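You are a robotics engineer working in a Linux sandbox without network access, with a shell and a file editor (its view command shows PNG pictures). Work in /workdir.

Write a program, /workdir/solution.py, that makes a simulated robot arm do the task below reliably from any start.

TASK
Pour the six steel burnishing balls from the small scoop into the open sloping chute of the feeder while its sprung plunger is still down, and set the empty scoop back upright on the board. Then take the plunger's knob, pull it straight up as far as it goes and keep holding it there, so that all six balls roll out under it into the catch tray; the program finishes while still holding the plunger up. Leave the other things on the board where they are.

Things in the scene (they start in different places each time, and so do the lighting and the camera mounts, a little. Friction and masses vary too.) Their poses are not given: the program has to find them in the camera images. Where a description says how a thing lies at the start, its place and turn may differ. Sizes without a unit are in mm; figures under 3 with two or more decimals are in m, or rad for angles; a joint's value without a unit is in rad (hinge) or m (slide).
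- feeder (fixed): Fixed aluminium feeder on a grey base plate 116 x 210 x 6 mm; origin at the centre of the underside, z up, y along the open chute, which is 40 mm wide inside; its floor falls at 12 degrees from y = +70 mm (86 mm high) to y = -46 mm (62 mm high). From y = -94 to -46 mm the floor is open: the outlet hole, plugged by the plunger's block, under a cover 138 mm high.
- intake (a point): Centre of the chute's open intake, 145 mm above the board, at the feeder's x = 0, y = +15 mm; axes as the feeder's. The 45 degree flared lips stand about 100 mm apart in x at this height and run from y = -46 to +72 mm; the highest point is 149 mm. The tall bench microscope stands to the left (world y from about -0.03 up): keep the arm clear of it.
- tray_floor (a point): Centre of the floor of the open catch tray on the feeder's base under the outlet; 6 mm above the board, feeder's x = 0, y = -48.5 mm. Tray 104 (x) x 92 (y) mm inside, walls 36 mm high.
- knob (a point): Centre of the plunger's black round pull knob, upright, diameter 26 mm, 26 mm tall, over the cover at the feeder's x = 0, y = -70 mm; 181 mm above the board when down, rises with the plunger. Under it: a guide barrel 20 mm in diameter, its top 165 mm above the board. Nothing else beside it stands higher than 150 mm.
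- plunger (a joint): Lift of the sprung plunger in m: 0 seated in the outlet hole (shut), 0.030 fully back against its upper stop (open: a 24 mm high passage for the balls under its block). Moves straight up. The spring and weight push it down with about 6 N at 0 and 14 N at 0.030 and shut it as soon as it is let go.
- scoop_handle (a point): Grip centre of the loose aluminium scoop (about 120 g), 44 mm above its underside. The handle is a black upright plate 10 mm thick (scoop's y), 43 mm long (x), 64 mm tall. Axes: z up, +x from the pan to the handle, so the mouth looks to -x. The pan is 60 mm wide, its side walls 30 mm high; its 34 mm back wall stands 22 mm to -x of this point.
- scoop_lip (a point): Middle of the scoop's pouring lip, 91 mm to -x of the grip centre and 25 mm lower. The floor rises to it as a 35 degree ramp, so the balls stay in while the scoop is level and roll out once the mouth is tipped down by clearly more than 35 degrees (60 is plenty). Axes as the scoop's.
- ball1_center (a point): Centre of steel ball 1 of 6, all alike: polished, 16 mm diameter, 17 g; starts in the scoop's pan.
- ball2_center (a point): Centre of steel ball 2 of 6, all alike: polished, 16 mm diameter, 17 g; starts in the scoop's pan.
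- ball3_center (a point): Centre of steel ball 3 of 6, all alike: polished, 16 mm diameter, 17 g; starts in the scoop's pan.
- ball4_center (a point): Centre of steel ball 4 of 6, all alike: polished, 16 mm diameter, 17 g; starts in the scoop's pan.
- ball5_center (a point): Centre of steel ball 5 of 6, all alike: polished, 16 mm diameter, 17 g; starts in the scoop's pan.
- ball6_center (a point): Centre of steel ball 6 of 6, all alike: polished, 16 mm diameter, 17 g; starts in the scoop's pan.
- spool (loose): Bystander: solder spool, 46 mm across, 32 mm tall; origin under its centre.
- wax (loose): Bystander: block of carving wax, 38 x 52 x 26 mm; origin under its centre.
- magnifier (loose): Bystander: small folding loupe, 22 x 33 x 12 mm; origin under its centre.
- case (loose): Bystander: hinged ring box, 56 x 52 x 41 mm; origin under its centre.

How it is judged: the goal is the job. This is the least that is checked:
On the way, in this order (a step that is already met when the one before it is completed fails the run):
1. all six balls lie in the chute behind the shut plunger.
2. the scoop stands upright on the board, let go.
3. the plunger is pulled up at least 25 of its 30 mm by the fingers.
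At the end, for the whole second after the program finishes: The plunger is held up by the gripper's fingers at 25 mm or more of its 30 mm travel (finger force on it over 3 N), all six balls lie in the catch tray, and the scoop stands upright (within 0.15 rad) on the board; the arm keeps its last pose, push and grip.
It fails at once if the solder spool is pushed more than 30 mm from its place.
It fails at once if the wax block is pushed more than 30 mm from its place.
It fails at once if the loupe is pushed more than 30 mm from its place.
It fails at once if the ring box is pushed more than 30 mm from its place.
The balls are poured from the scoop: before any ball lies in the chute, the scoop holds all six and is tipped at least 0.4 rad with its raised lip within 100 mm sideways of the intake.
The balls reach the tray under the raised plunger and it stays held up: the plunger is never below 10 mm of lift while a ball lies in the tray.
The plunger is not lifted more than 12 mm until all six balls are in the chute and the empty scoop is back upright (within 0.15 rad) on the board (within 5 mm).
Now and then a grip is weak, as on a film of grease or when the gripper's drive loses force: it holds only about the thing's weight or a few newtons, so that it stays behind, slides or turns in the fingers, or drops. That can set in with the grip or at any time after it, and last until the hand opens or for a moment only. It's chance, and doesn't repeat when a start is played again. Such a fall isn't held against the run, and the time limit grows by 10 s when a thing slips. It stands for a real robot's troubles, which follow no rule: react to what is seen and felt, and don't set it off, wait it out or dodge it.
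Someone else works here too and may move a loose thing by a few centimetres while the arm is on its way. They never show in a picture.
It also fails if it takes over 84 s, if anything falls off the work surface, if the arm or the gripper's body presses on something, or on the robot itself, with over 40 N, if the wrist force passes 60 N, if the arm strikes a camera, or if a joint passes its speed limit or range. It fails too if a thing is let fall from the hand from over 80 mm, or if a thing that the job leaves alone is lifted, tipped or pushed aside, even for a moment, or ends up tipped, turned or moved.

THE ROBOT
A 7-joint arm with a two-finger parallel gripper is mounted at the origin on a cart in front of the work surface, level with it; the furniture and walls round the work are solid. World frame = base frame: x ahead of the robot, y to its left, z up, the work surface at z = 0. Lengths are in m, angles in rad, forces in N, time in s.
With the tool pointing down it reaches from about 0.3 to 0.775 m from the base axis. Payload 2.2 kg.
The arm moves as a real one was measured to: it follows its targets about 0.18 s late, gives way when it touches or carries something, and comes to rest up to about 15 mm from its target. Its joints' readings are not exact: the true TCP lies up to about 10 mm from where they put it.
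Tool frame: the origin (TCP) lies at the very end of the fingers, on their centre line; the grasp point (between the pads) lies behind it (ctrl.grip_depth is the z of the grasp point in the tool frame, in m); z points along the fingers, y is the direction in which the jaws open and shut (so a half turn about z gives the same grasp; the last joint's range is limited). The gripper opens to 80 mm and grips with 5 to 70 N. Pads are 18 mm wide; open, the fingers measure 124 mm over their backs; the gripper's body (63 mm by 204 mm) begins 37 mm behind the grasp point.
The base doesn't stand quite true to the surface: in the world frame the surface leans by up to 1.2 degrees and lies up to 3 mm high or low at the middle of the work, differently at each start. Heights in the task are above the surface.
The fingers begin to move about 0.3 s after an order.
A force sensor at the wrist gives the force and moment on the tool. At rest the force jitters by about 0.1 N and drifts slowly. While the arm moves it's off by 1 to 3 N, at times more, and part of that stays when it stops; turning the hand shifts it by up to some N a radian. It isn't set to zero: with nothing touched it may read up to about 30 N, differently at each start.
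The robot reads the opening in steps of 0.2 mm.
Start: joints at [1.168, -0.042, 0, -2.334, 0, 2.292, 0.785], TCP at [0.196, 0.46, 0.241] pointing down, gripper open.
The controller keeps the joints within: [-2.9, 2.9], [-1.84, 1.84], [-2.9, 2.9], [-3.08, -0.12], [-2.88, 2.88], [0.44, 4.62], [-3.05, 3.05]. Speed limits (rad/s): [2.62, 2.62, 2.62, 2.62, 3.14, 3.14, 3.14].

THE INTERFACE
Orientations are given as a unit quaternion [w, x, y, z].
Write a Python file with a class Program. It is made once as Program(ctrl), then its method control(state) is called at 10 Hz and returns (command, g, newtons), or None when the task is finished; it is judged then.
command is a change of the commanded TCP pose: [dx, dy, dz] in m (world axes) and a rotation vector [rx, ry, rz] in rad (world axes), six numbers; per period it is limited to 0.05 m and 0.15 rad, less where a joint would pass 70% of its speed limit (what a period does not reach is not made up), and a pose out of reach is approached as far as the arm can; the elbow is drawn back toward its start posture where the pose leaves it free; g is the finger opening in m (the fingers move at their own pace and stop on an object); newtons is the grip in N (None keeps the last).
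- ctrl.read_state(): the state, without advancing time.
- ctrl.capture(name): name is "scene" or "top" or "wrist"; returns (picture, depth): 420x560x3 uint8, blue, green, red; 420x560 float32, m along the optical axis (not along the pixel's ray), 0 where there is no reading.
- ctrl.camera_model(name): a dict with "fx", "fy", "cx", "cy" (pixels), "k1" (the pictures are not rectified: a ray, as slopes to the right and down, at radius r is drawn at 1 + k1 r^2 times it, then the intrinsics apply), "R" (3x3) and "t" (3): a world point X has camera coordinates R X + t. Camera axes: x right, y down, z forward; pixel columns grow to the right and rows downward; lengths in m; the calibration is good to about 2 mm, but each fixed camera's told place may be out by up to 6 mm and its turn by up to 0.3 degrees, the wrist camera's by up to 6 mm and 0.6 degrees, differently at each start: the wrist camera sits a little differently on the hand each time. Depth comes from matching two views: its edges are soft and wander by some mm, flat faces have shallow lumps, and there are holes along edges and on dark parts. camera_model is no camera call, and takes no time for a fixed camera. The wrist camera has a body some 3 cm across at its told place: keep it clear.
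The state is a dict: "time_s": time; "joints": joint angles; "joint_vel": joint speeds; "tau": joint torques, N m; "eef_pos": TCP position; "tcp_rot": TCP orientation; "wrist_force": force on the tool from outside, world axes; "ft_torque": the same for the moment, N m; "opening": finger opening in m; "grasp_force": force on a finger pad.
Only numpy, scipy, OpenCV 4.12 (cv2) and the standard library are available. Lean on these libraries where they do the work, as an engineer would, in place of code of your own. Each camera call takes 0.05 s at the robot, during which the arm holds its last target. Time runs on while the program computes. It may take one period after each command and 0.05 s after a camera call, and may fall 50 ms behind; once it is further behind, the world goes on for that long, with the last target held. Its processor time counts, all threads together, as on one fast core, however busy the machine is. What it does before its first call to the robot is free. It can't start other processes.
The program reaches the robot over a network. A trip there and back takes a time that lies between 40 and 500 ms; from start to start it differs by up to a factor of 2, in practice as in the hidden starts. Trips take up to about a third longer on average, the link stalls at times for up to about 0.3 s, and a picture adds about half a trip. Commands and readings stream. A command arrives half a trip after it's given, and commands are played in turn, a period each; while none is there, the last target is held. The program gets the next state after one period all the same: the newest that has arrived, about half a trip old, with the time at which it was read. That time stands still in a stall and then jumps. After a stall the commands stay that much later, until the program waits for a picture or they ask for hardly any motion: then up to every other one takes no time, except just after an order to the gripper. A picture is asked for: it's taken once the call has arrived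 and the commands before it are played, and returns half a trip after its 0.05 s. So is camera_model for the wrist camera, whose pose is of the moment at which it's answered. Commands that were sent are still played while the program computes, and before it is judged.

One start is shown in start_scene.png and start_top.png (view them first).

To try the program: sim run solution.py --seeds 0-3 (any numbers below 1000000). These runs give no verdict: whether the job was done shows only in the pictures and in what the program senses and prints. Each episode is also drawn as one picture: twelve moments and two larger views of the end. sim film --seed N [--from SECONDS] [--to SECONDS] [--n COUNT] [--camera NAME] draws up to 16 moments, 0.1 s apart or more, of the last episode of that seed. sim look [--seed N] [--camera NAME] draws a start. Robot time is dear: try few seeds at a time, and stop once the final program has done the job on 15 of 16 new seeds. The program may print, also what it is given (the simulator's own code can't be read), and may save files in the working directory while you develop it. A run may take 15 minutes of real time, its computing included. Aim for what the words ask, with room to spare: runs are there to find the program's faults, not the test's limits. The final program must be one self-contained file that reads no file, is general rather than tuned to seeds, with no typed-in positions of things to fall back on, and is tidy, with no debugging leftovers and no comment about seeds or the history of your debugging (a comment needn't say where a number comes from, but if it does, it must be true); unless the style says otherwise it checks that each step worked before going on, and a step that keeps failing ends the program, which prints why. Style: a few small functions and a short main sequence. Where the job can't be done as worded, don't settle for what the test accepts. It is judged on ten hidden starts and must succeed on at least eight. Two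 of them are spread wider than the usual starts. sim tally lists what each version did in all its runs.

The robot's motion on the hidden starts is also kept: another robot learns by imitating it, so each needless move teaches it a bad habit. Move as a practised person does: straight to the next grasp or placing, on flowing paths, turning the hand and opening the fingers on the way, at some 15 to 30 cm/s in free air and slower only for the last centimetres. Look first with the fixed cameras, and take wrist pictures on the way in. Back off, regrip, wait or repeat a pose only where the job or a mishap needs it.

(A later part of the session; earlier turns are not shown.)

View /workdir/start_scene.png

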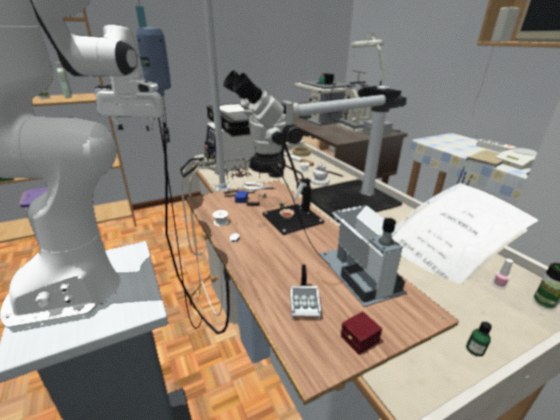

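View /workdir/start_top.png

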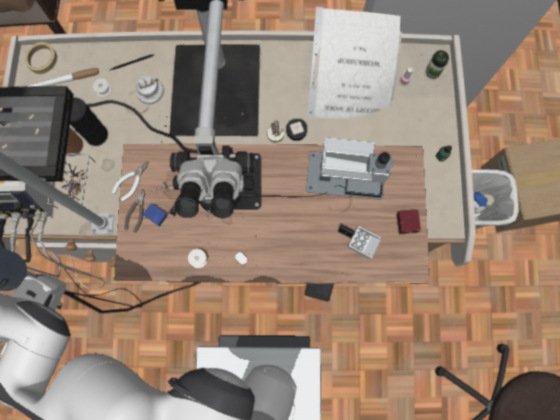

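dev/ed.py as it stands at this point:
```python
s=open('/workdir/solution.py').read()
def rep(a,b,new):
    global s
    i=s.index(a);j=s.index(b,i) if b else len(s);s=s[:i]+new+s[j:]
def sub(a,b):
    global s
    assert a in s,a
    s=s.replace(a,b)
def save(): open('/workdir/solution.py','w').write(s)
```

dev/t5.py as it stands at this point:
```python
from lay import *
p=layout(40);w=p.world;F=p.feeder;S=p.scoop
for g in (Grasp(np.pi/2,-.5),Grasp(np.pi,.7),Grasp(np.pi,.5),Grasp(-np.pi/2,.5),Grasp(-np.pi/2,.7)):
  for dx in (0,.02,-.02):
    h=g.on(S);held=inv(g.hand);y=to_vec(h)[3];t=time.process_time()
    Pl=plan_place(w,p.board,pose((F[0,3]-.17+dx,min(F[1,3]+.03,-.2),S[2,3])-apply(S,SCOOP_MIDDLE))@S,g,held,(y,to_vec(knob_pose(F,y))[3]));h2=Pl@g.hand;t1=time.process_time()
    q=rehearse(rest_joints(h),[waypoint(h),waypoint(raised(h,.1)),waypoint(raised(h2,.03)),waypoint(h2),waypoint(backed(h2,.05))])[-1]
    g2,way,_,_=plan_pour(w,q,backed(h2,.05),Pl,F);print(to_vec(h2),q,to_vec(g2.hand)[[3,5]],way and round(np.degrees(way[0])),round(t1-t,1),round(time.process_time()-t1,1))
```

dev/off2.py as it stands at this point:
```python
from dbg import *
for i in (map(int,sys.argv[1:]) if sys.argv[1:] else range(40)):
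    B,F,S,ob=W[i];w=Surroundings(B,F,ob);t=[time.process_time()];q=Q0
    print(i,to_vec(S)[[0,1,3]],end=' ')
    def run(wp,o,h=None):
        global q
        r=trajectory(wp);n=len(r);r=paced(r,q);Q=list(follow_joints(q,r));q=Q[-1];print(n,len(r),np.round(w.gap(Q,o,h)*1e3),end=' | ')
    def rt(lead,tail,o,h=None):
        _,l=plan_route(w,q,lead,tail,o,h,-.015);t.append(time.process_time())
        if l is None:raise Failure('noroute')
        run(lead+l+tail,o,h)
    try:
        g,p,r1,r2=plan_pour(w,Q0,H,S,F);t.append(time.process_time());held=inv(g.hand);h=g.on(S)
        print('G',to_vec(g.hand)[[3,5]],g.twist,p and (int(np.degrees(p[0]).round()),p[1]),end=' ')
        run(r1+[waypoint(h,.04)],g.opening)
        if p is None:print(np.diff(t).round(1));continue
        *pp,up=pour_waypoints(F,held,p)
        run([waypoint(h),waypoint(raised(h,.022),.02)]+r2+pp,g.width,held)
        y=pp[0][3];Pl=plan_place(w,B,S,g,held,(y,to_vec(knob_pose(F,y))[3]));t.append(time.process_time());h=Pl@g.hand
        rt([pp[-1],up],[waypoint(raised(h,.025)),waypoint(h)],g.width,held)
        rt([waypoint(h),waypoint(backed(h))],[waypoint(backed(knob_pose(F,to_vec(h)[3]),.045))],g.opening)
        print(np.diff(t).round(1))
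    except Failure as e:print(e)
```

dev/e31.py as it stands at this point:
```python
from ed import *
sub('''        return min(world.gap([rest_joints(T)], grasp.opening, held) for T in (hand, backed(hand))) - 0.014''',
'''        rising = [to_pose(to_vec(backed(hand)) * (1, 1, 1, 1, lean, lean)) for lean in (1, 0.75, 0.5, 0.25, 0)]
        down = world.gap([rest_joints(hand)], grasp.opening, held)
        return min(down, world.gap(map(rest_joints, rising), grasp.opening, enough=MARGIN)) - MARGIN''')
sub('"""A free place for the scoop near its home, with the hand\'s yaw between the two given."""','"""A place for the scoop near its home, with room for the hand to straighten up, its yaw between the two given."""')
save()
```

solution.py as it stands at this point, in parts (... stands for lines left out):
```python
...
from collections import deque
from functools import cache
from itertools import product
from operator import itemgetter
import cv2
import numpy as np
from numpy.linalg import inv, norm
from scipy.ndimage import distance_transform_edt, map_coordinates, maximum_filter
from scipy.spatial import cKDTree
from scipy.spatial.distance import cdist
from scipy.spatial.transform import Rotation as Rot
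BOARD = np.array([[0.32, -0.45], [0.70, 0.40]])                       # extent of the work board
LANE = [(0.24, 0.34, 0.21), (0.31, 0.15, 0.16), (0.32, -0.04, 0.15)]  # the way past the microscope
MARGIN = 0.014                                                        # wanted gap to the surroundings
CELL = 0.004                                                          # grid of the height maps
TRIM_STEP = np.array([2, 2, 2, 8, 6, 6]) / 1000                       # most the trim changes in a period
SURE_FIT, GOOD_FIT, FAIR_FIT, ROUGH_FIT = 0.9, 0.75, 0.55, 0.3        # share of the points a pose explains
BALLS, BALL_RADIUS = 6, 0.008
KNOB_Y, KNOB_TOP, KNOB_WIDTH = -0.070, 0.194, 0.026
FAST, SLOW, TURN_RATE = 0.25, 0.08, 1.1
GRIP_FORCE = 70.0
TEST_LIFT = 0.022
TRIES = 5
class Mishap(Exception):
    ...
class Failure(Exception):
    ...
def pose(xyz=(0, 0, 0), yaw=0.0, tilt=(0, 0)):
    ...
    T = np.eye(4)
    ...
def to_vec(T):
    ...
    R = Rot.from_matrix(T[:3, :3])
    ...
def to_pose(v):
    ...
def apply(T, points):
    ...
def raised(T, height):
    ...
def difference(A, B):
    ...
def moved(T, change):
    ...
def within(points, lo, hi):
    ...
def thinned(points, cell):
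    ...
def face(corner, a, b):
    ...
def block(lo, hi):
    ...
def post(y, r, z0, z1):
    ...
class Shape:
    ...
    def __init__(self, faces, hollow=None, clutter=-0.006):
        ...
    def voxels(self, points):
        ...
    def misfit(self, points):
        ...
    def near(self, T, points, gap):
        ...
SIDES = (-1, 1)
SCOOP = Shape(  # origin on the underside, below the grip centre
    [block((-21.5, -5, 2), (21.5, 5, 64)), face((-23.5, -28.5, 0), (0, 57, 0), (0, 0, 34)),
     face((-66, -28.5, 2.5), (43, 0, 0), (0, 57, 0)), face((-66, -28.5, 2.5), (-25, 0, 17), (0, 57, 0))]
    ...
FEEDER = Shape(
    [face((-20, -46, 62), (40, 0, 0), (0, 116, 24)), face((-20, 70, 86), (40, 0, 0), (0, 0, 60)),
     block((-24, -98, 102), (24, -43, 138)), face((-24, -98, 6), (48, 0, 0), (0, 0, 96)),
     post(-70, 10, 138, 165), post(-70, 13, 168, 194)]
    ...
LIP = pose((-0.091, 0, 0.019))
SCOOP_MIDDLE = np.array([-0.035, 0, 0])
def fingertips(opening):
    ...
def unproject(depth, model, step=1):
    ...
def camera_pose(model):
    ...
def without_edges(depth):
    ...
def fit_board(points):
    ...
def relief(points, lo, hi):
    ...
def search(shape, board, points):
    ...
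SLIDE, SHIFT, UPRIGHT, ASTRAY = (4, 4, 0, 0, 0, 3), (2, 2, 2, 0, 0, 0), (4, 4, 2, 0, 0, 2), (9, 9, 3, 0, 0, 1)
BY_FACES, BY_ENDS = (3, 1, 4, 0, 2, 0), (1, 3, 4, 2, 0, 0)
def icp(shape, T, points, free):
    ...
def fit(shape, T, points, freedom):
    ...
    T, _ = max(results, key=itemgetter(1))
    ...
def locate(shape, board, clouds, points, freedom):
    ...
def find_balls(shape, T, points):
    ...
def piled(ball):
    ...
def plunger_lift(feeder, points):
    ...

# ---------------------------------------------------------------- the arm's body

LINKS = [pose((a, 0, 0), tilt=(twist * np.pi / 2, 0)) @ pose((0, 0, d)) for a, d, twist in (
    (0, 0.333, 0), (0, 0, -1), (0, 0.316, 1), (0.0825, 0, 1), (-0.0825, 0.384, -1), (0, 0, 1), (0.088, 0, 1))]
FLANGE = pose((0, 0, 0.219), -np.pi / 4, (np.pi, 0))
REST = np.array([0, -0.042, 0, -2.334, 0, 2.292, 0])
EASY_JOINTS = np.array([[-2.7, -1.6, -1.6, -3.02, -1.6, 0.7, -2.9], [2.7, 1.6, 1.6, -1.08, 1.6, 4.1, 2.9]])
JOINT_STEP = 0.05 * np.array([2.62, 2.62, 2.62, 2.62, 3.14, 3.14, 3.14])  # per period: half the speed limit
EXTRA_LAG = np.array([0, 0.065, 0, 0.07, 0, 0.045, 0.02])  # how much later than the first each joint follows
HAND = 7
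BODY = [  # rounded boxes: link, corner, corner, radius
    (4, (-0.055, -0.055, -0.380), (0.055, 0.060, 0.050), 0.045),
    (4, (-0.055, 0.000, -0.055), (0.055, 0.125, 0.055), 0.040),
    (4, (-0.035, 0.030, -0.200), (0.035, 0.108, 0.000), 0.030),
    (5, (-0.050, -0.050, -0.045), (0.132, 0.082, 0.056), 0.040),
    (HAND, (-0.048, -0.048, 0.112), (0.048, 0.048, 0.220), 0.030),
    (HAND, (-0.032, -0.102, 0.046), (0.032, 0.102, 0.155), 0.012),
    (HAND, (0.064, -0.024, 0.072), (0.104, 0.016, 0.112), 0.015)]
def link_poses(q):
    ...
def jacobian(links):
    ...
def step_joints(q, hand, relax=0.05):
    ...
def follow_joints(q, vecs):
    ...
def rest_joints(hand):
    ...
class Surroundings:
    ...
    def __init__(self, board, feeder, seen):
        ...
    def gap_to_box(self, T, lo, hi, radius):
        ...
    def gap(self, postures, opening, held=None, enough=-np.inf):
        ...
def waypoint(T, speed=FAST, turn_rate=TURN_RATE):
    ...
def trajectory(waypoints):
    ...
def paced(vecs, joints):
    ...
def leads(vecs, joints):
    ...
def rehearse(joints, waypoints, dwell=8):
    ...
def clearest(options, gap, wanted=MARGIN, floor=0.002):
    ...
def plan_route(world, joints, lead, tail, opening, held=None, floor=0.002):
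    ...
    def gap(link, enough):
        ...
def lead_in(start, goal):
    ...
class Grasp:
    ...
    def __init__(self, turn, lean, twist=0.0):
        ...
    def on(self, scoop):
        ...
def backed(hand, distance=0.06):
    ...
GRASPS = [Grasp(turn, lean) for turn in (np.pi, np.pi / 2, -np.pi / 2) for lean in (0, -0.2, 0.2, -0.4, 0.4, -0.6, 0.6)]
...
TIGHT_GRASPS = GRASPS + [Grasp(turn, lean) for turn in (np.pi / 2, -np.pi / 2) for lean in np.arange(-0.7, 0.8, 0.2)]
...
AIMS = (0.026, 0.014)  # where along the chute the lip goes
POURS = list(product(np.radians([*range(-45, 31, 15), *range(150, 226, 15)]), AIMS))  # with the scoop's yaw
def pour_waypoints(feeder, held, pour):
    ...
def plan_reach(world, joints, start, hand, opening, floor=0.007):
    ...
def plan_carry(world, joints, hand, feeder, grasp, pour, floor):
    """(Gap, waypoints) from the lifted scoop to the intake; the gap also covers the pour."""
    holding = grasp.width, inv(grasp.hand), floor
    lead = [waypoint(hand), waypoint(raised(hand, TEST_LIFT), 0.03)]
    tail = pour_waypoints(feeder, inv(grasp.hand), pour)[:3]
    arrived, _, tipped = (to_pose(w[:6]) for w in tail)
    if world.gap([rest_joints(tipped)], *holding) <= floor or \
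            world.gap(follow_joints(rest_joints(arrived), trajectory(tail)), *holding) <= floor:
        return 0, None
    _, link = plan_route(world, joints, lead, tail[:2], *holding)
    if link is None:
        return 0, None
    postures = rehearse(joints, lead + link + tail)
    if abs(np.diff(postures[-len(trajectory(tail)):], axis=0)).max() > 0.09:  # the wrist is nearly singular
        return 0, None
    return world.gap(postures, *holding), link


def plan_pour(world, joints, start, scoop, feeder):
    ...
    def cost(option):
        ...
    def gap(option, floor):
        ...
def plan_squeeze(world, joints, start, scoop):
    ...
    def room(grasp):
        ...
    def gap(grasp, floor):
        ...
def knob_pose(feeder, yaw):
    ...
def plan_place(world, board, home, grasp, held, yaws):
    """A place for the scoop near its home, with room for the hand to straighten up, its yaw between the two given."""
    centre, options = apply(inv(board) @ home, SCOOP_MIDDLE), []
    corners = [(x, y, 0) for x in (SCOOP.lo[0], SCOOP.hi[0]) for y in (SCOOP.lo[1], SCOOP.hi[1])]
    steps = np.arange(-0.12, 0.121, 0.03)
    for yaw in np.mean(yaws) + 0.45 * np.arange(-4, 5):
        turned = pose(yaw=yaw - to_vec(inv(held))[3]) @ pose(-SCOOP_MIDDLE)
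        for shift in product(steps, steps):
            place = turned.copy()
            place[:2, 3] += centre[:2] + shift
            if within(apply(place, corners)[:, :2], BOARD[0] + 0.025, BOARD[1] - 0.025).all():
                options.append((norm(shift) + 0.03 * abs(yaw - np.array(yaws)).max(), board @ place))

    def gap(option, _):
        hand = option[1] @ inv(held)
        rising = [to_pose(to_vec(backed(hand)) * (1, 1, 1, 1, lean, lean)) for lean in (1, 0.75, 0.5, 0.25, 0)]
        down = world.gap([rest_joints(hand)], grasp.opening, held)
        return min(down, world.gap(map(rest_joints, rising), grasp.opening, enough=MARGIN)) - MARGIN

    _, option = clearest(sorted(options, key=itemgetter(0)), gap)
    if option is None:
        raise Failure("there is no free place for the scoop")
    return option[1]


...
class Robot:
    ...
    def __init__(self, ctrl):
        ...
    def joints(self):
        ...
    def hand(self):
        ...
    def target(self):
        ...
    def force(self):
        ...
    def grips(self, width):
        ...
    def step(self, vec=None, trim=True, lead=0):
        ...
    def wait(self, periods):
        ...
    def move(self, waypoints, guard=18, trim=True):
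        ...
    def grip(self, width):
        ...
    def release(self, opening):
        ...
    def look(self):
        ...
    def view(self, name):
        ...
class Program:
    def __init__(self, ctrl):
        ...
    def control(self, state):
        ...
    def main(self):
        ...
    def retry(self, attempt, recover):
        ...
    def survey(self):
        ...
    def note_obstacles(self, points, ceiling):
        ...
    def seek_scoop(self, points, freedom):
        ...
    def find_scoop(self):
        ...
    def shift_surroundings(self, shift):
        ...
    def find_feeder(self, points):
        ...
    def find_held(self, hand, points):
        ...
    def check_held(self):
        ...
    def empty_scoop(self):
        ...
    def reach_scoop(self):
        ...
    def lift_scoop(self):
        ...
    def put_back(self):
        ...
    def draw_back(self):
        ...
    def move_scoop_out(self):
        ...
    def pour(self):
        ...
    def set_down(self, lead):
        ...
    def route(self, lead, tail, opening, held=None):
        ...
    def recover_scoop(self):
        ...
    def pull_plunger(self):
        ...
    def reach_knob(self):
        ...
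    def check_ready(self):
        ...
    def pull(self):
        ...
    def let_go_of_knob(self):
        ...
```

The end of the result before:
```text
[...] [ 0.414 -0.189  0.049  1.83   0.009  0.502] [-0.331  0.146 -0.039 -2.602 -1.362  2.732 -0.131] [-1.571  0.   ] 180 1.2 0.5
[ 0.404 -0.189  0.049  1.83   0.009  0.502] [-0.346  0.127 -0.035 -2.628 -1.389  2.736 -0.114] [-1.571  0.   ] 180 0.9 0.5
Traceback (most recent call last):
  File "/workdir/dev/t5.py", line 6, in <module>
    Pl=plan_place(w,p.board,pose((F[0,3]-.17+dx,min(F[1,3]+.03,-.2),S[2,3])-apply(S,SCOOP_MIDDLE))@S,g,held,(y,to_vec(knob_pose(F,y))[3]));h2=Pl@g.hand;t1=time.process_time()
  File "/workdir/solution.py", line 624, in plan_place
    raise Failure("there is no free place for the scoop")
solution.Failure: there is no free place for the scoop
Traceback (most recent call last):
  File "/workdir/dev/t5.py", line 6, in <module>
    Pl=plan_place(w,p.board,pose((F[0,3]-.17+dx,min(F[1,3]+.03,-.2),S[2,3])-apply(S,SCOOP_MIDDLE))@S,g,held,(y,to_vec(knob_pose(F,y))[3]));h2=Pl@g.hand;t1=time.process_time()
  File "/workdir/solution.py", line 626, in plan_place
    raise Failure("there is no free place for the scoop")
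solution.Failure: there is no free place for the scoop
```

```bash
cd /workdir && export OMP_NUM_THREADS=1 OPENBLAS_NUM_THREADS=1 && cat > dev/e32.py <<'E'
from ed import *
rep("        rising = [to_pose(","    if option is None:\n        raise Failure(\"there is no free place",'''        return min(world.gap([rest_joints(T)], grasp.opening, held) for T in (hand, backed(hand)))

    _, option = clearest(sorted(options, key=itemgetter(0)), gap, 2 * MARGIN)
''')
sub('"""A place for the scoop near its home, with room for the hand to straighten up, its yaw between the two given."""','"""A free place for the scoop near its home, with the hand\'s yaw between the two given."""')
sub("-3.02, -1.6, 0.7","-3.02, -2.3, 0.7");sub("-1.08, 1.6, 4.1","-1.08, 2.3, 4.1")
save()
E
(cd dev; python3 e32.py); python3 dev/t5.py;  python3 dev/off2.py > dev/o8.txt; sed 's/\[[0-9. ]*\]$//' dev/o7.txt > /tmp/a; sed 's/\[[0-9. ]*\]$//' dev/o8.txt > /tmp/b; diff /tmp/a /tmp/b; python3 dev/syn.py | grep -a "None\|no "
```

```text
[ 0.41  -0.239  0.049  0.267 -0.002 -0.491] [-0.697  0.178  0.148 -2.561  1.408  2.812 -1.379] [ 1.571 -0.2  ] -45 0.1 0.3
[ 0.414 -0.242  0.049 -0.182 -0.006 -0.493] [-0.401  0.21  -0.021 -2.501  2.005  3.02  -1.434] [ 1.571 -0.2  ] 180 0.3 0.6
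[ 0.433 -0.23   0.049  0.716  0.002 -0.491] [-0.759  0.246  0.146 -2.446  0.968  2.597 -1.416] [3.142 0.2  ] -45 0.1 0.6
[ 0.46  -0.259  0.049  2.564  0.009  0.696] [-0.478  0.44   0.034 -2.707  0.16   3.844 -2.391] [3.142 0.2  ] -30 0.0 0.7
[ 0.45  -0.259  0.05   2.564  0.009  0.696] [-0.501  0.432  0.042 -2.733  0.144  3.863 -2.391] [3.142 0.   ] -30 0.0 0.6
[ 0.447 -0.212  0.049  3.013  0.006  0.692] [-0.953  0.433  0.271 -2.772 -0.417  3.824 -2.558] [3.142 0.   ] -30 0.0 0.4
[ 0.459 -0.228  0.048  2.563  0.009  0.496] [-0.25   0.301 -0.115 -2.693  0.244  3.485 -2.379] [3.142 0.2  ] -45 0.0 0.4
[ 0.449 -0.258  0.049  2.563  0.009  0.496] [-0.424  0.303 -0.039 -2.683  0.162  3.482 -2.402] [3.142 0.   ] -30 0.0 0.5
[ 0.445 -0.241  0.048  3.012  0.006  0.492] [-1.249  0.351  0.577 -2.69  -0.307  3.414 -2.654] [3.142 0.   ] -30 0.0 0.3
[ 0.394 -0.219  0.049  1.83   0.009  0.502] [-0.414  0.133 -0.057 -2.622 -1.456  2.773 -0.131] [-1.571  0.   ] 180 0.3 0.4
[ 0.384 -0.249  0.049  1.83   0.009  0.502] [-0.482  0.144 -0.078 -2.607 -1.519  2.81  -0.149] [-1.571  0.   ] 180 0.1 0.3
[ 0.404 -0.219  0.049  1.83   0.009  0.502] [-0.398  0.15  -0.06  -2.597 -1.427  2.768 -0.148] [ 3.142 -0.2  ] 180 0.3 0.7
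[ 0.394 -0.251  0.05   1.831  0.01   0.702] [-0.387  0.17  -0.049 -2.599 -1.77   2.612  0.19 ] [-1.571  0.   ] 180 0.2 0.4
[ 0.384 -0.251  0.05   1.831  0.01   0.702] [-0.403  0.153 -0.045 -2.624 -1.795  2.613  0.206] [-1.571  0.   ] 180 0.1 0.3
[ 0.404 -0.221  0.05   1.831  0.01   0.702] [-0.312  0.166 -0.034 -2.607 -1.684  2.577  0.186] [ 3.142 -0.2  ] 180 0.3 0.6
6c6
< 5 [ 0.406 -0.199 -1.736] G [-1.571 -0.2  ] 0.0 (195, 0.026) 48 51 9.0 | 46 46 9.0 | 27 27 12.0 | 20 21 15.0 | 
---
> 5 [ 0.406 -0.199 -1.736] G [ 1.571 -0.4  ] 0.0 (-30, 0.026) 47 57 12.0 | 50 54 13.0 | 23 25 19.0 | 21 24 23.0 | 
8c8
< 7 [ 0.449 -0.205  0.237] G [1.571 0.   ] 0.0 (-15, 0.026) 48 48 20.0 | 50 50 17.0 | 23 23 19.0 | 17 17 14.0 | 
---
> 7 [ 0.449 -0.205  0.237] G [1.571 0.   ] 0.0 (15, 0.026) 48 48 20.0 | 49 49 17.0 | 23 24 18.0 | 17 17 14.0 | 
13c13
< 12 [ 0.476 -0.301 -0.317] G [ 1.571 -0.4  ] 0.0 (15, 0.026) 53 55 15.0 | 53 53 12.0 | 26 26 16.0 | 15 15 16.0 | 
---
> 12 [ 0.476 -0.301 -0.317] G [ 1.571 -0.4  ] 0.0 (0, 0.026) 53 55 15.0 | 52 52 15.0 | 26 28 18.0 | 14 14 9.0 | 
19,20c19,20
< 18 [ 0.518 -0.33   1.455] G [-1.571 -0.4  ] 0.0 (150, 0.026) 53 54 14.0 | 50 50 15.0 | 24 24 15.0 | 15 15 15.0 | 
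< 19 [ 0.443 -0.084 -1.456] G [1.571 0.   ] 0.0 (210, 0.026) 47 47 11.0 | 48 48 12.0 | 24 24 16.0 | 19 19 23.0 | 
---
> 18 [ 0.518 -0.33   1.455] G [3.142 0.2  ] 0.0 (30, 0.026) 57 57 34.0 | 52 52 15.0 | 27 28 17.0 | 32 32 23.0 | 
> 19 [ 0.443 -0.084 -1.456] G [1.571 0.   ] 0.0 (-45, 0.014) 47 47 11.0 | 49 49 10.0 | 24 25 17.0 | 19 19 23.0 | 
27c27
< 26 [ 0.456 -0.282 -0.731] G [ 1.571 -0.4  ] 0.0 (15, 0.026) 51 54 22.0 | 51 51 16.0 | 26 26 17.0 | 15 15 13.0 | 
---
> 26 [ 0.456 -0.282 -0.731] G [ 1.571 -0.4  ] 0.0 (-15, 0.026) 51 54 22.0 | 52 52 18.0 | 25 28 20.0 | 15 15 13.0 | 
30,31c30,31
< 29 [ 0.38  -0.218  1.326] G [-1.571  0.   ] 0.0 (30, 0.026) 47 47 30.0 | 50 50 18.0 | 25 25 18.0 | 18 18 23.0 | 
< 30 [ 0.46  -0.169  0.917] G [-1.571 -0.4  ] 0.0 (150, 0.026) 48 49 21.0 | 53 62 17.0 | 21 22 18.0 | 18 18 23.0 | 
---
> 29 [ 0.38  -0.218  1.326] G [-1.571  0.   ] 0.0 (15, 0.026) 47 47 30.0 | 50 50 17.0 | 26 28 18.0 | 18 18 23.0 | 
> 30 [ 0.46  -0.169  0.917] G [3.142 0.2  ] -0.35 (30, 0.026) 57 57 19.0 | 48 48 13.0 | 25 25 17.0 | 28 28 23.0 | 
[ 0.563 -0.08   0.048] [ 0.566 -0.267] [3.142 0.7  ] 0 None 7 out 7 [ 0.455 -0.256 -0.581] [3.142 0.2  ] -30 2.9
[ 0.494 -0.113  1.592] [ 0.612 -0.235] [ 3.142 -0.1  ] 0.3 None 10 out 16 [ 0.407 -0.21   3.287] [ 3.142 -0.2  ] 195 14.8
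[ 0.529 -0.065  0.71 ] [ 0.6   -0.318] [3.142 0.7  ] 0 None 13 out 18 [ 0.455 -0.264  0.75 ] [-1.571  0.   ] 30 2.4
[ 0.501 -0.081  0.06 ] [ 0.593 -0.188] [3.142 0.7  ] -0.15 None 18 out 33 [ 0.447 -0.225 -0.801] [ 1.571 -0.4  ] 0 9.6
[ 0.506 -0.116  0.836] [ 0.585 -0.311] [ 1.571 -0.5  ] 0.0 None 12 out 11 [ 0.437 -0.309 -0.902] [1.571 0.   ] -30 7.2
[ 0.514 -0.067  1.949] [ 0.596 -0.292] [-1.571 -0.7  ] 0.0 None 16 out 27 [ 0.398 -0.241  2.511] [-1.571  0.   ] 210 4.5
[ 0.495 -0.086  1.036] [ 0.612 -0.235] [3.142 0.7  ] -0.3 None 18 out 14 [ 0.38  -0.16   2.709] [ 3.142 -0.2  ] 195 2.7
[ 0.537 -0.09   0.135] [ 0.575 -0.261] [3.142 0.7  ] -0.15 None 14 out 15 [ 0.418 -0.263 -1.183] [3.142 0.   ] -30 5.4
[ 0.531 -0.072  1.72 ] [ 0.587 -0.321] [3.142 0.7  ] -0.15 None 13 out 21 [ 0.382 -0.256  1.698] [3.142 0.   ] 30 6.1
```

```bash
cd /workdir && export OMP_NUM_THREADS=1 OPENBLAS_NUM_THREADS=1 && cat > dev/e33.py <<'E'
from ed import *
sub('''    if abs(np.diff(postures[-len(trajectory(tail)):], axis=0)).max() > 0.09:  # the wrist is nearly singular
''','''    pouring = np.array(postures[-len(trajectory(tail)):])
    if abs(np.diff(pouring, axis=0)).max() > 0.09 or abs(pouring[:, 4]).max() > 1.6:  # the wrist would flip over
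''')
save()
E
(cd dev; python3 e33.py); python3 dev/off2.py > dev/o8.txt; sed 's/\[[0-9. ]*\]$//' dev/o8.txt > /tmp/b; diff /tmp/a /tmp/b; grep -o '\[[0-9. ]*\]$' dev/o8.txt | cut -c2-5 | tr '\n' ' '; python3 dev/t5.py | cut -c95-; python3 -m pyflakes solution.py; awk 'length>120{print FNR}' solution.py
```

```text
6c6
< 5 [ 0.406 -0.199 -1.736] G [-1.571 -0.2  ] 0.0 (195, 0.026) 48 51 9.0 | 46 46 9.0 | 27 27 12.0 | 20 21 15.0 | 
---
> 5 [ 0.406 -0.199 -1.736] G [ 1.571 -0.4  ] 0.0 (0, 0.026) 47 57 12.0 | 53 54 13.0 | 27 27 17.0 | 21 25 23.0 | 
0.5  0.9  1.7  0.4  0.4  4.4  0.5  1.3  0.6  0.3  1.1  0.4  1.7  0.9] 0.6  0.5  0.6  1.1  2.   4.6  8.7  3.   0.6  1.8  1.9  1.7  4.5  3.2  0.9  1.   5.2  0.7  0.9  0.8  0.6  0.6  0.7  1.2  1.4  0.8   [ 1.571 -0.2  ] -45 0.2 0.5
 [ 1.571 -0.2  ] 180 0.4 0.8
 [3.142 0.2  ] -45 0.1 1.1
 [3.142 0.2  ] -30 0.0 0.6
 [3.142 0.   ] -30 0.0 0.5
 [3.142 0.   ] -30 0.0 0.3
 [3.142 0.2  ] -45 0.0 0.3
 [3.142 0.   ] -30 0.0 0.6
 [3.142 0.   ] -30 0.0 0.3
 [-1.571  0.   ] 180 0.3 0.3
 [-1.571  0.   ] 180 0.1 0.3
 [ 3.142 -0.2  ] 180 0.3 0.9
 [-1.571  0.   ] 180 0.2 0.4
 [-1.571  0.   ] 180 0.1 0.3
 [ 3.142 -0.2  ] 180 0.4 0.6
```

```bash
cd /workdir && sim run solution.py --seeds 200-205 | grep -v "printed\|drawn"; sim tally | tail -1
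```

```text
seed 200: ran (28.61 s, 2.85 s of it while the program computed)
  peaks (forces smoothed over 0.04 s; joint_speed as a share of its limit): {'wrist_N': 30.45, 'joint_speed': 0.54}
    Done: the balls have left the chute and the plunger is held up.
seed 201: ran (24.87 s, 0.98 s of it while the program computed)
  peaks (forces smoothed over 0.04 s; joint_speed as a share of its limit): {'wrist_N': 23.08, 'joint_speed': 0.51}
    Done: the balls have left the chute and the plunger is held up.
seed 202: ran (25.81 s, 1.78 s of it while the program computed)
  peaks (forces smoothed over 0.04 s; joint_speed as a share of its limit): {'wrist_N': 27.41, 'joint_speed': 0.56}
    Done: the balls have left the chute and the plunger is held up.
seed 203: ran (27.91 s, 1.1 s of it while the program computed)
  peaks (forces smoothed over 0.04 s; joint_speed as a share of its limit): {'wrist_N': 24.54, 'joint_speed': 0.5}
    At 7.4 s: the grip gave way.
    Done: the balls have left the chute and the plunger is held up.
seed 204: ran (27.03 s, 1.87 s of it while the program computed)
  peaks (forces smoothed over 0.04 s; joint_speed as a share of its limit): {'wrist_N': 26.9, 'joint_speed': 0.52}
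    Done: the balls have left the chute and the plunger is held up.
seed 205: ran (26.52 s, 2.11 s of it while the program computed)
  peaks (forces smoothed over 0.04 s; joint_speed as a share of its limit): {'wrist_N': 29.22, 'joint_speed': 0.49}
    Done: the balls have left the chute and the plunger is held up.
6 run
version 27, solution.py as it stands: 6 runs, on seeds 200-205; peak wrist force 30 N, highest fall 57 mm, largest shift of a thing to be left alone 0 mm
```

```bash
cd /workdir && sim run solution.py --seeds 206-210 | grep -v "printed\|drawn"; sim tally | tail -1; ls -t pics | head -12
```

```text
seed 206: ran (26.25 s, 2.62 s of it while the program computed)
  peaks (forces smoothed over 0.04 s; joint_speed as a share of its limit): {'wrist_N': 23.32, 'joint_speed': 0.46}
    Done: the balls have left the chute and the plunger is held up.
seed 207: ran (24.83 s, 1.3 s of it while the program computed)
  peaks (forces smoothed over 0.04 s; joint_speed as a share of its limit): {'wrist_N': 19.96, 'joint_speed': 0.55}
    Done: the balls have left the chute and the plunger is held up.
seed 208: ran (26.36 s, 2.37 s of it while the program computed)
  peaks (forces smoothed over 0.04 s; joint_speed as a share of its limit): {'wrist_N': 25.52, 'joint_speed': 0.37}
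    Done: the balls have left the chute and the plunger is held up.
seed 209: ran (25.27 s, 1.23 s of it while the program computed)
  peaks (forces smoothed over 0.04 s; joint_speed as a share of its limit): {'wrist_N': 19.59, 'joint_speed': 0.59}
    Done: the balls have left the chute and the plunger is held up.
seed 210: ran (25.98 s, 2.54 s of it while the program computed)
  peaks (forces smoothed over 0.04 s; joint_speed as a share of its limit): {'wrist_N': 20.84, 'joint_speed': 0.36}
    Done: the balls have left the chute and the plunger is held up.
5 run
version 27, solution.py as it stands: 11 runs, on seeds 200-210; peak wrist force 30 N, highest fall 65 mm, largest shift of a thing to be left alone 0 mm
film_89_210.png
film_89_209.png
film_89_208.png
film_89_207.png
film_89_206.png
film_84_205.png
film_84_204.png
film_84_203.png
film_84_202.png
film_84_201.png
film_84_200.png
film_78_100.png
```

```bash
cd /workdir && sim run solution.py --seeds 211-215 | grep -v "printed\|drawn"; sim tally | tail -1; python3 - <<'E'
import cv2,glob,numpy as np
I=[]
for s in range(200,216):
    a=cv2.imread(sorted(glob.glob(f'pics/film_*_{s}.png'))[-1]);t=np.hstack([cv2.resize(a[450:675,900:1200][60:225,80:300],(300,225)),cv2.resize(a[675:,:600],(300,225))]);cv2.putText(t,str(s),(4,18),0,.6,(0,255,255),2);I.append(t)
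I+=[I[0]*0]*2
cv2.imwrite('dev/A.png',np.vstack([np.hstack(I[k:k+3]) for k in range(0,18,3)]))
E
```

View /workdir/dev/A.png

```text
seed 211: ran (24.85 s, 1.26 s of it while the program computed)
  peaks (forces smoothed over 0.04 s; joint_speed as a share of its limit): {'wrist_N': 22.17, 'joint_speed': 0.5}
    Done: the balls have left the chute and the plunger is held up.
seed 212: ran (27.35 s, 1.12 s of it while the program computed)
  peaks (forces smoothed over 0.04 s; joint_speed as a share of its limit): {'wrist_N': 26.38, 'joint_speed': 0.34}
    Done: the balls have left the chute and the plunger is held up.
seed 213: ran (40.21 s, 8.86 s of it while the program computed)
  peaks (forces smoothed over 0.04 s; joint_speed as a share of its limit): {'wrist_N': 19.79, 'joint_speed': 0.58}
    Done: the balls have left the chute and the plunger is held up.
seed 214: ran (24.76 s, 1.38 s of it while the program computed)
  peaks (forces smoothed over 0.04 s; joint_speed as a share of its limit): {'wrist_N': 27.52, 'joint_speed': 0.52}
    Done: the balls have left the chute and the plunger is held up.
seed 215: ran (24.57 s, 1.06 s of it while the program computed)
  peaks (forces smoothed over 0.04 s; joint_speed as a share of its limit): {'wrist_N': 21.26, 'joint_speed': 0.52}
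    Done: the balls have left the chute and the plunger is held up.
5 run
version 27, solution.py as it stands: 16 runs, on seeds 200-215; peak wrist force 30 N, highest fall 65 mm, largest shift of a thing to be left alone 0 mm
```

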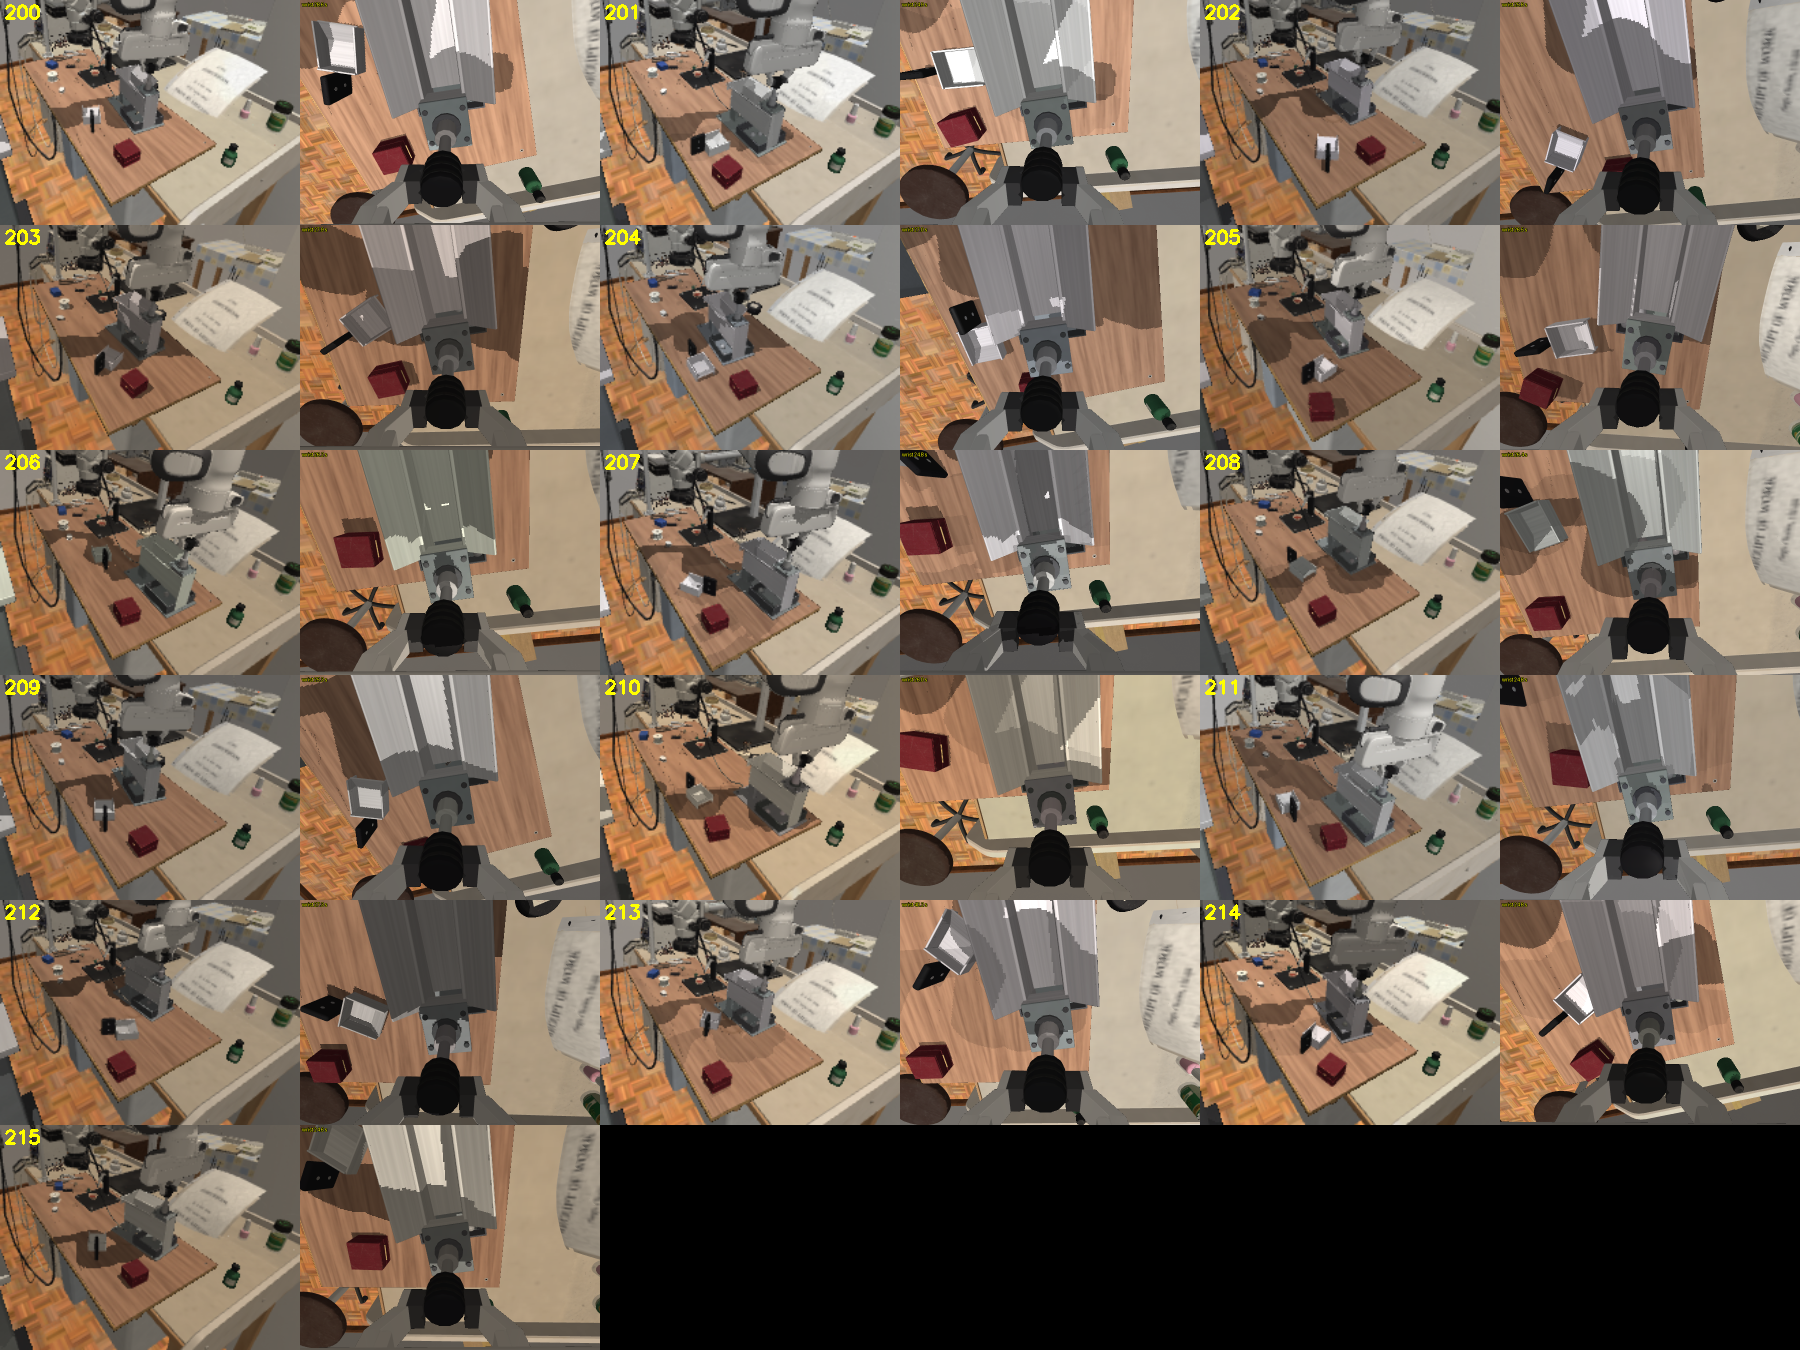

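```bash
cd /workdir && for s in 207 210 206; do sim film --seed $s --from 20.5 --to 27 --n 2 --camera scene; done; python3 - <<'E'
import cv2,glob,numpy as np,os
I=[cv2.imread(f) for f in sorted(glob.glob('pics/part_*'),key=os.path.getmtime)[-3:]];print([i.shape for i in I])
R=[]
for a in I:
    h,w=a.shape[:2];w2=int(h*4/3)
    R.append(np.vstack([cv2.resize(a[int(h*.5):int(h*.82),k*w2+int(w2*.55):k*w2+int(w2*.82)],(560,480),interpolation=cv2.INTER_CUBIC) for k in (0,1)]))
cv2.imwrite('dev/B.png',(255*(np.hstack(R)/255)**.6).astype('u1'))
E
sed -n '/^def plan_reach/,/^# -.* the robot/p' solution.py; grep -n -i "seed\|debug\|pickle\|open(" solution.py; wc -l solution.py
```

View /workdir/dev/B.png

```text
picture: /workdir/pics/part_4_207.png
picture: /workdir/pics/part_5_210.png
picture: /workdir/pics/part_6_206.png
[(450, 1200, 3), (450, 1200, 3), (450, 1200, 3)]
def plan_reach(world, joints, start, hand, opening, floor=0.007):
    """(Gap, waypoints to just above the handle, joints once down at it); no waypoints if the gap is below floor."""
    if world.gap(map(rest_joints, (hand, backed(hand))), opening) < floor:
        return floor, None, None
    lead = lead_in(start, hand)
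    tail = [waypoint(backed(hand, 0.062), 0.18), waypoint(backed(hand, 0.045), 0.06), waypoint(hand, 0.05)]
    _, link = plan_route(world, joints, lead, tail, opening, floor=floor - 0.003)
    if link is None:
        return floor, None, None
    postures = rehearse(joints, lead + link + tail)
    return world.gap(postures, opening), lead + link + tail[:2], postures[-1]


def plan_carry(world, joints, hand, feeder, grasp, pour, floor):
    """(Gap, waypoints) from the lifted scoop to the intake; the gap also covers the pour."""
    holding = grasp.width, inv(grasp.hand), floor
    lead = [waypoint(hand), waypoint(raised(hand, TEST_LIFT), 0.03)]
    tail = pour_waypoints(feeder, inv(grasp.hand), pour)[:3]
    arrived, _, tipped = (to_pose(w[:6]) for w in tail)
    if world.gap([rest_joints(tipped)], *holding) <= floor or \
            world.gap(follow_joints(rest_joints(arrived), trajectory(tail)), *holding) <= floor:
        return 0, None
    _, link = plan_route(world, joints, lead, tail[:2], *holding)
    if link is None:
        return 0, None
    postures = rehearse(joints, lead + link + tail)
    pouring = np.array(postures[-len(trajectory(tail)):])
    if abs(np.diff(pouring, axis=0)).max() > 0.09 or abs(pouring[:, 4]).max() > 1.6:  # the wrist would flip over
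        return 0, None
    return world.gap(postures, *holding), link


def plan_pour(world, joints, start, scoop, feeder):
    """The grasp and the pour that keep clear of everything with the least leaning and turning.

    Returns the grasp, the pour, the way to the handle and the way on to the intake. Where the scoop
    stands too cramped for any grasp that can also pour, the pour and the way on are None.
    """
    reach, carry = cache(lambda grasp: plan_reach(world, joints, start, grasp.on(scoop), grasp.opening)), {}

    def cost(option):
        grasp, (yaw, aim) = option
        taken, poured = to_vec(grasp.on(scoop))[3], to_vec(feeder @ pose(yaw=yaw) @ grasp.hand)[3]
        turning = abs(poured - taken) + 0.3 * abs(taken - to_vec(start)[3])
        return grasp.cost + turning + 1.2 * abs(np.sin(yaw)) + 0.6 * np.sin(yaw) + 30 * abs(aim - AIMS[0])

    def gap(option, floor):
        grasp, pour = option
        reach_gap, _, at_handle = reach(grasp)
        if reach_gap <= floor:
            return 0
        carry_gap, carry[option] = plan_carry(world, at_handle, grasp.on(scoop), feeder, grasp, pour, floor)
        return min(reach_gap, carry_gap)

    _, option = clearest(sorted(product(GRASPS, POURS), key=cost), gap, MARGIN - 0.004, floor=0.007)
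    if option:
        return *option, reach(option[0])[1], carry[option]
    grasp, route = plan_squeeze(world, joints, start, scoop)
    return grasp, None, route, None


def plan_squeeze(world, joints, start, scoop):
    """The roomiest grasp of a cramped scoop, whether it pours or not, and the way to it."""
    def room(grasp):
        down, up = map(rest_joints, (grasp.on(scoop), backed(grasp.on(scoop))))
        return min(MARGIN, world.gap([down, up], grasp.opening), world.gap([down], grasp.width, inv(grasp.hand)))

    routes, rooms = {}, {grasp: room(grasp) for grasp in TIGHT_GRASPS}

    def gap(grasp, floor):
        if rooms[grasp] <= floor:
            return floor
        found, routes[grasp], _ = plan_reach(world, joints, start, grasp.on(scoop), grasp.opening, floor)
        return min(found, rooms[grasp])

    _, grasp = clearest(sorted(rooms, key=lambda g: g.cost - 500 * rooms[g]), gap, 0.008, floor=-0.004)
    if grasp is None:
        raise Failure("there is no room to take the scoop")
    return grasp, routes[grasp]


def knob_pose(feeder, yaw):
    """The hand round the knob, turned no further from yaw than its camera needs to look into the chute."""
    return feeder @ pose((0, KNOB_Y, KNOB_TOP - 0.022), np.clip(yaw - to_vec(feeder)[3], 1.4, 1.75))


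def plan_place(world, board, home, grasp, held, yaws):
    """A free place for the scoop near its home, with the hand's yaw between the two given."""
    centre, options = apply(inv(board) @ home, SCOOP_MIDDLE), []
    corners = [(x, y, 0) for x in (SCOOP.lo[0], SCOOP.hi[0]) for y in (SCOOP.lo[1], SCOOP.hi[1])]
    steps = np.arange(-0.12, 0.121, 0.03)
    for yaw in np.mean(yaws) + 0.45 * np.arange(-4, 5):
        turned = pose(yaw=yaw - to_vec(inv(held))[3]) @ pose(-SCOOP_MIDDLE)
        for shift in product(steps, steps):
            place = turned.copy()
            place[:2, 3] += centre[:2] + shift
            if within(apply(place, corners)[:, :2], BOARD[0] + 0.025, BOARD[1] - 0.025).all():
                options.append((norm(shift) + 0.03 * abs(yaw - np.array(yaws)).max(), board @ place))

    def gap(option, _):
        hand = option[1] @ inv(held)
        return min(world.gap([rest_joints(T)], grasp.opening, held) for T in (hand, backed(hand)))

    _, option = clearest(sorted(options, key=itemgetter(0)), gap, 2 * MARGIN)
    if option is None:
        raise Failure("there is no free place for the scoop")
    return option[1]


# ---------------------------------------------------------------- the robot
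1025 solution.py
```

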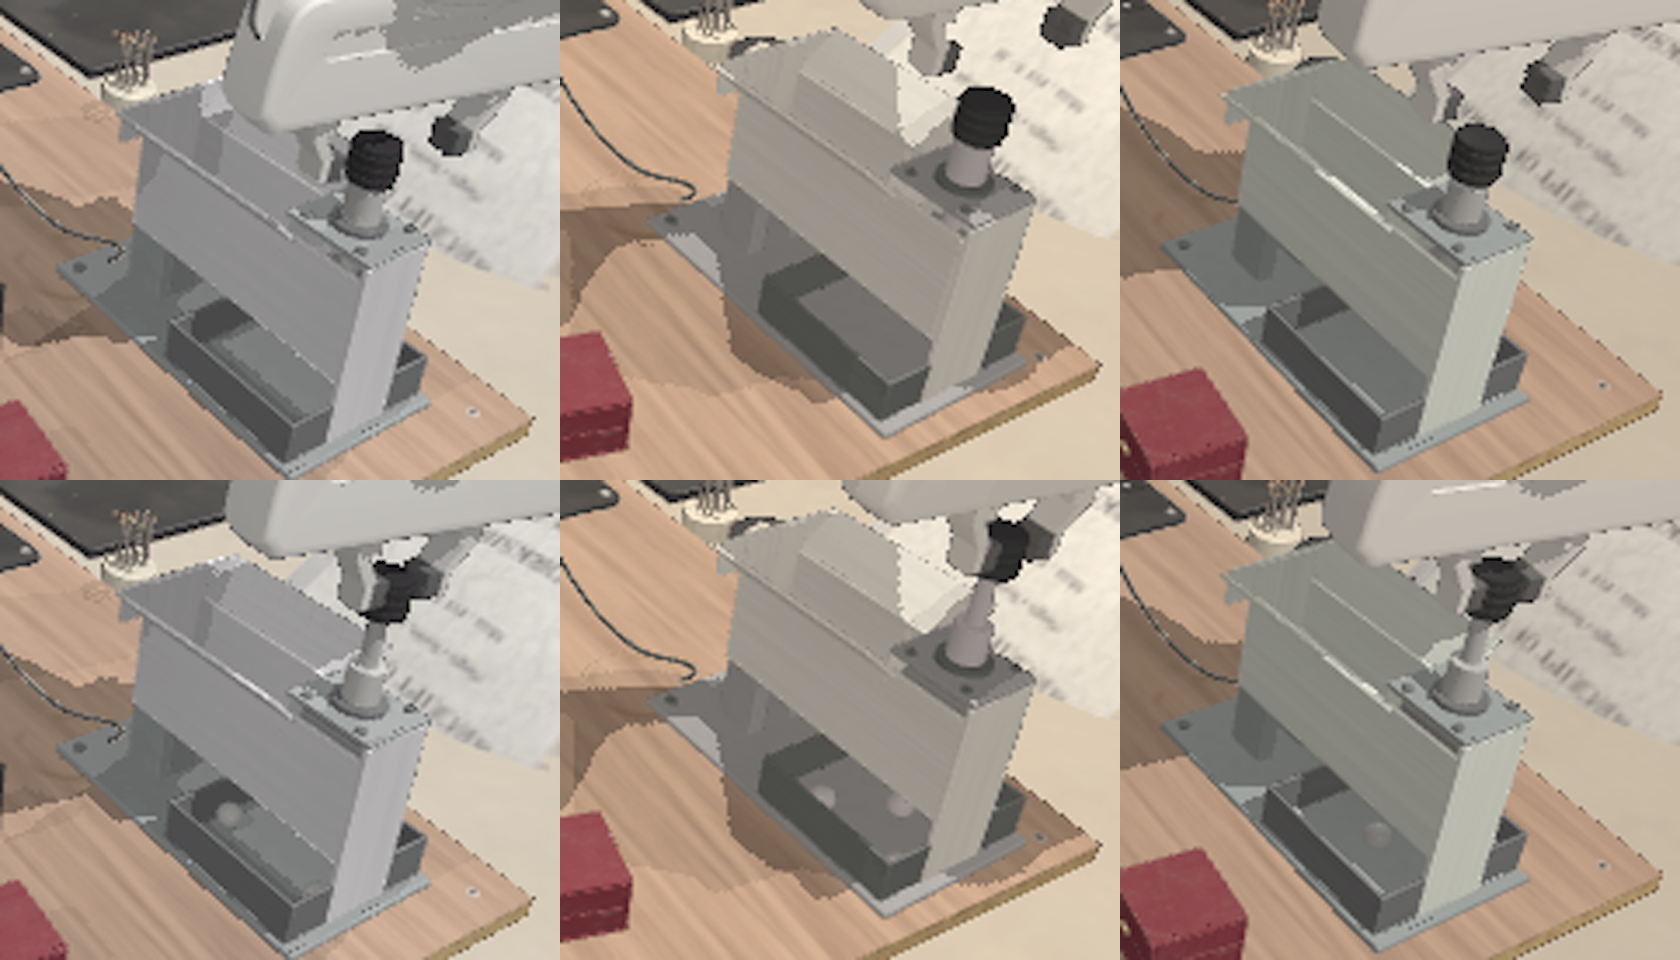

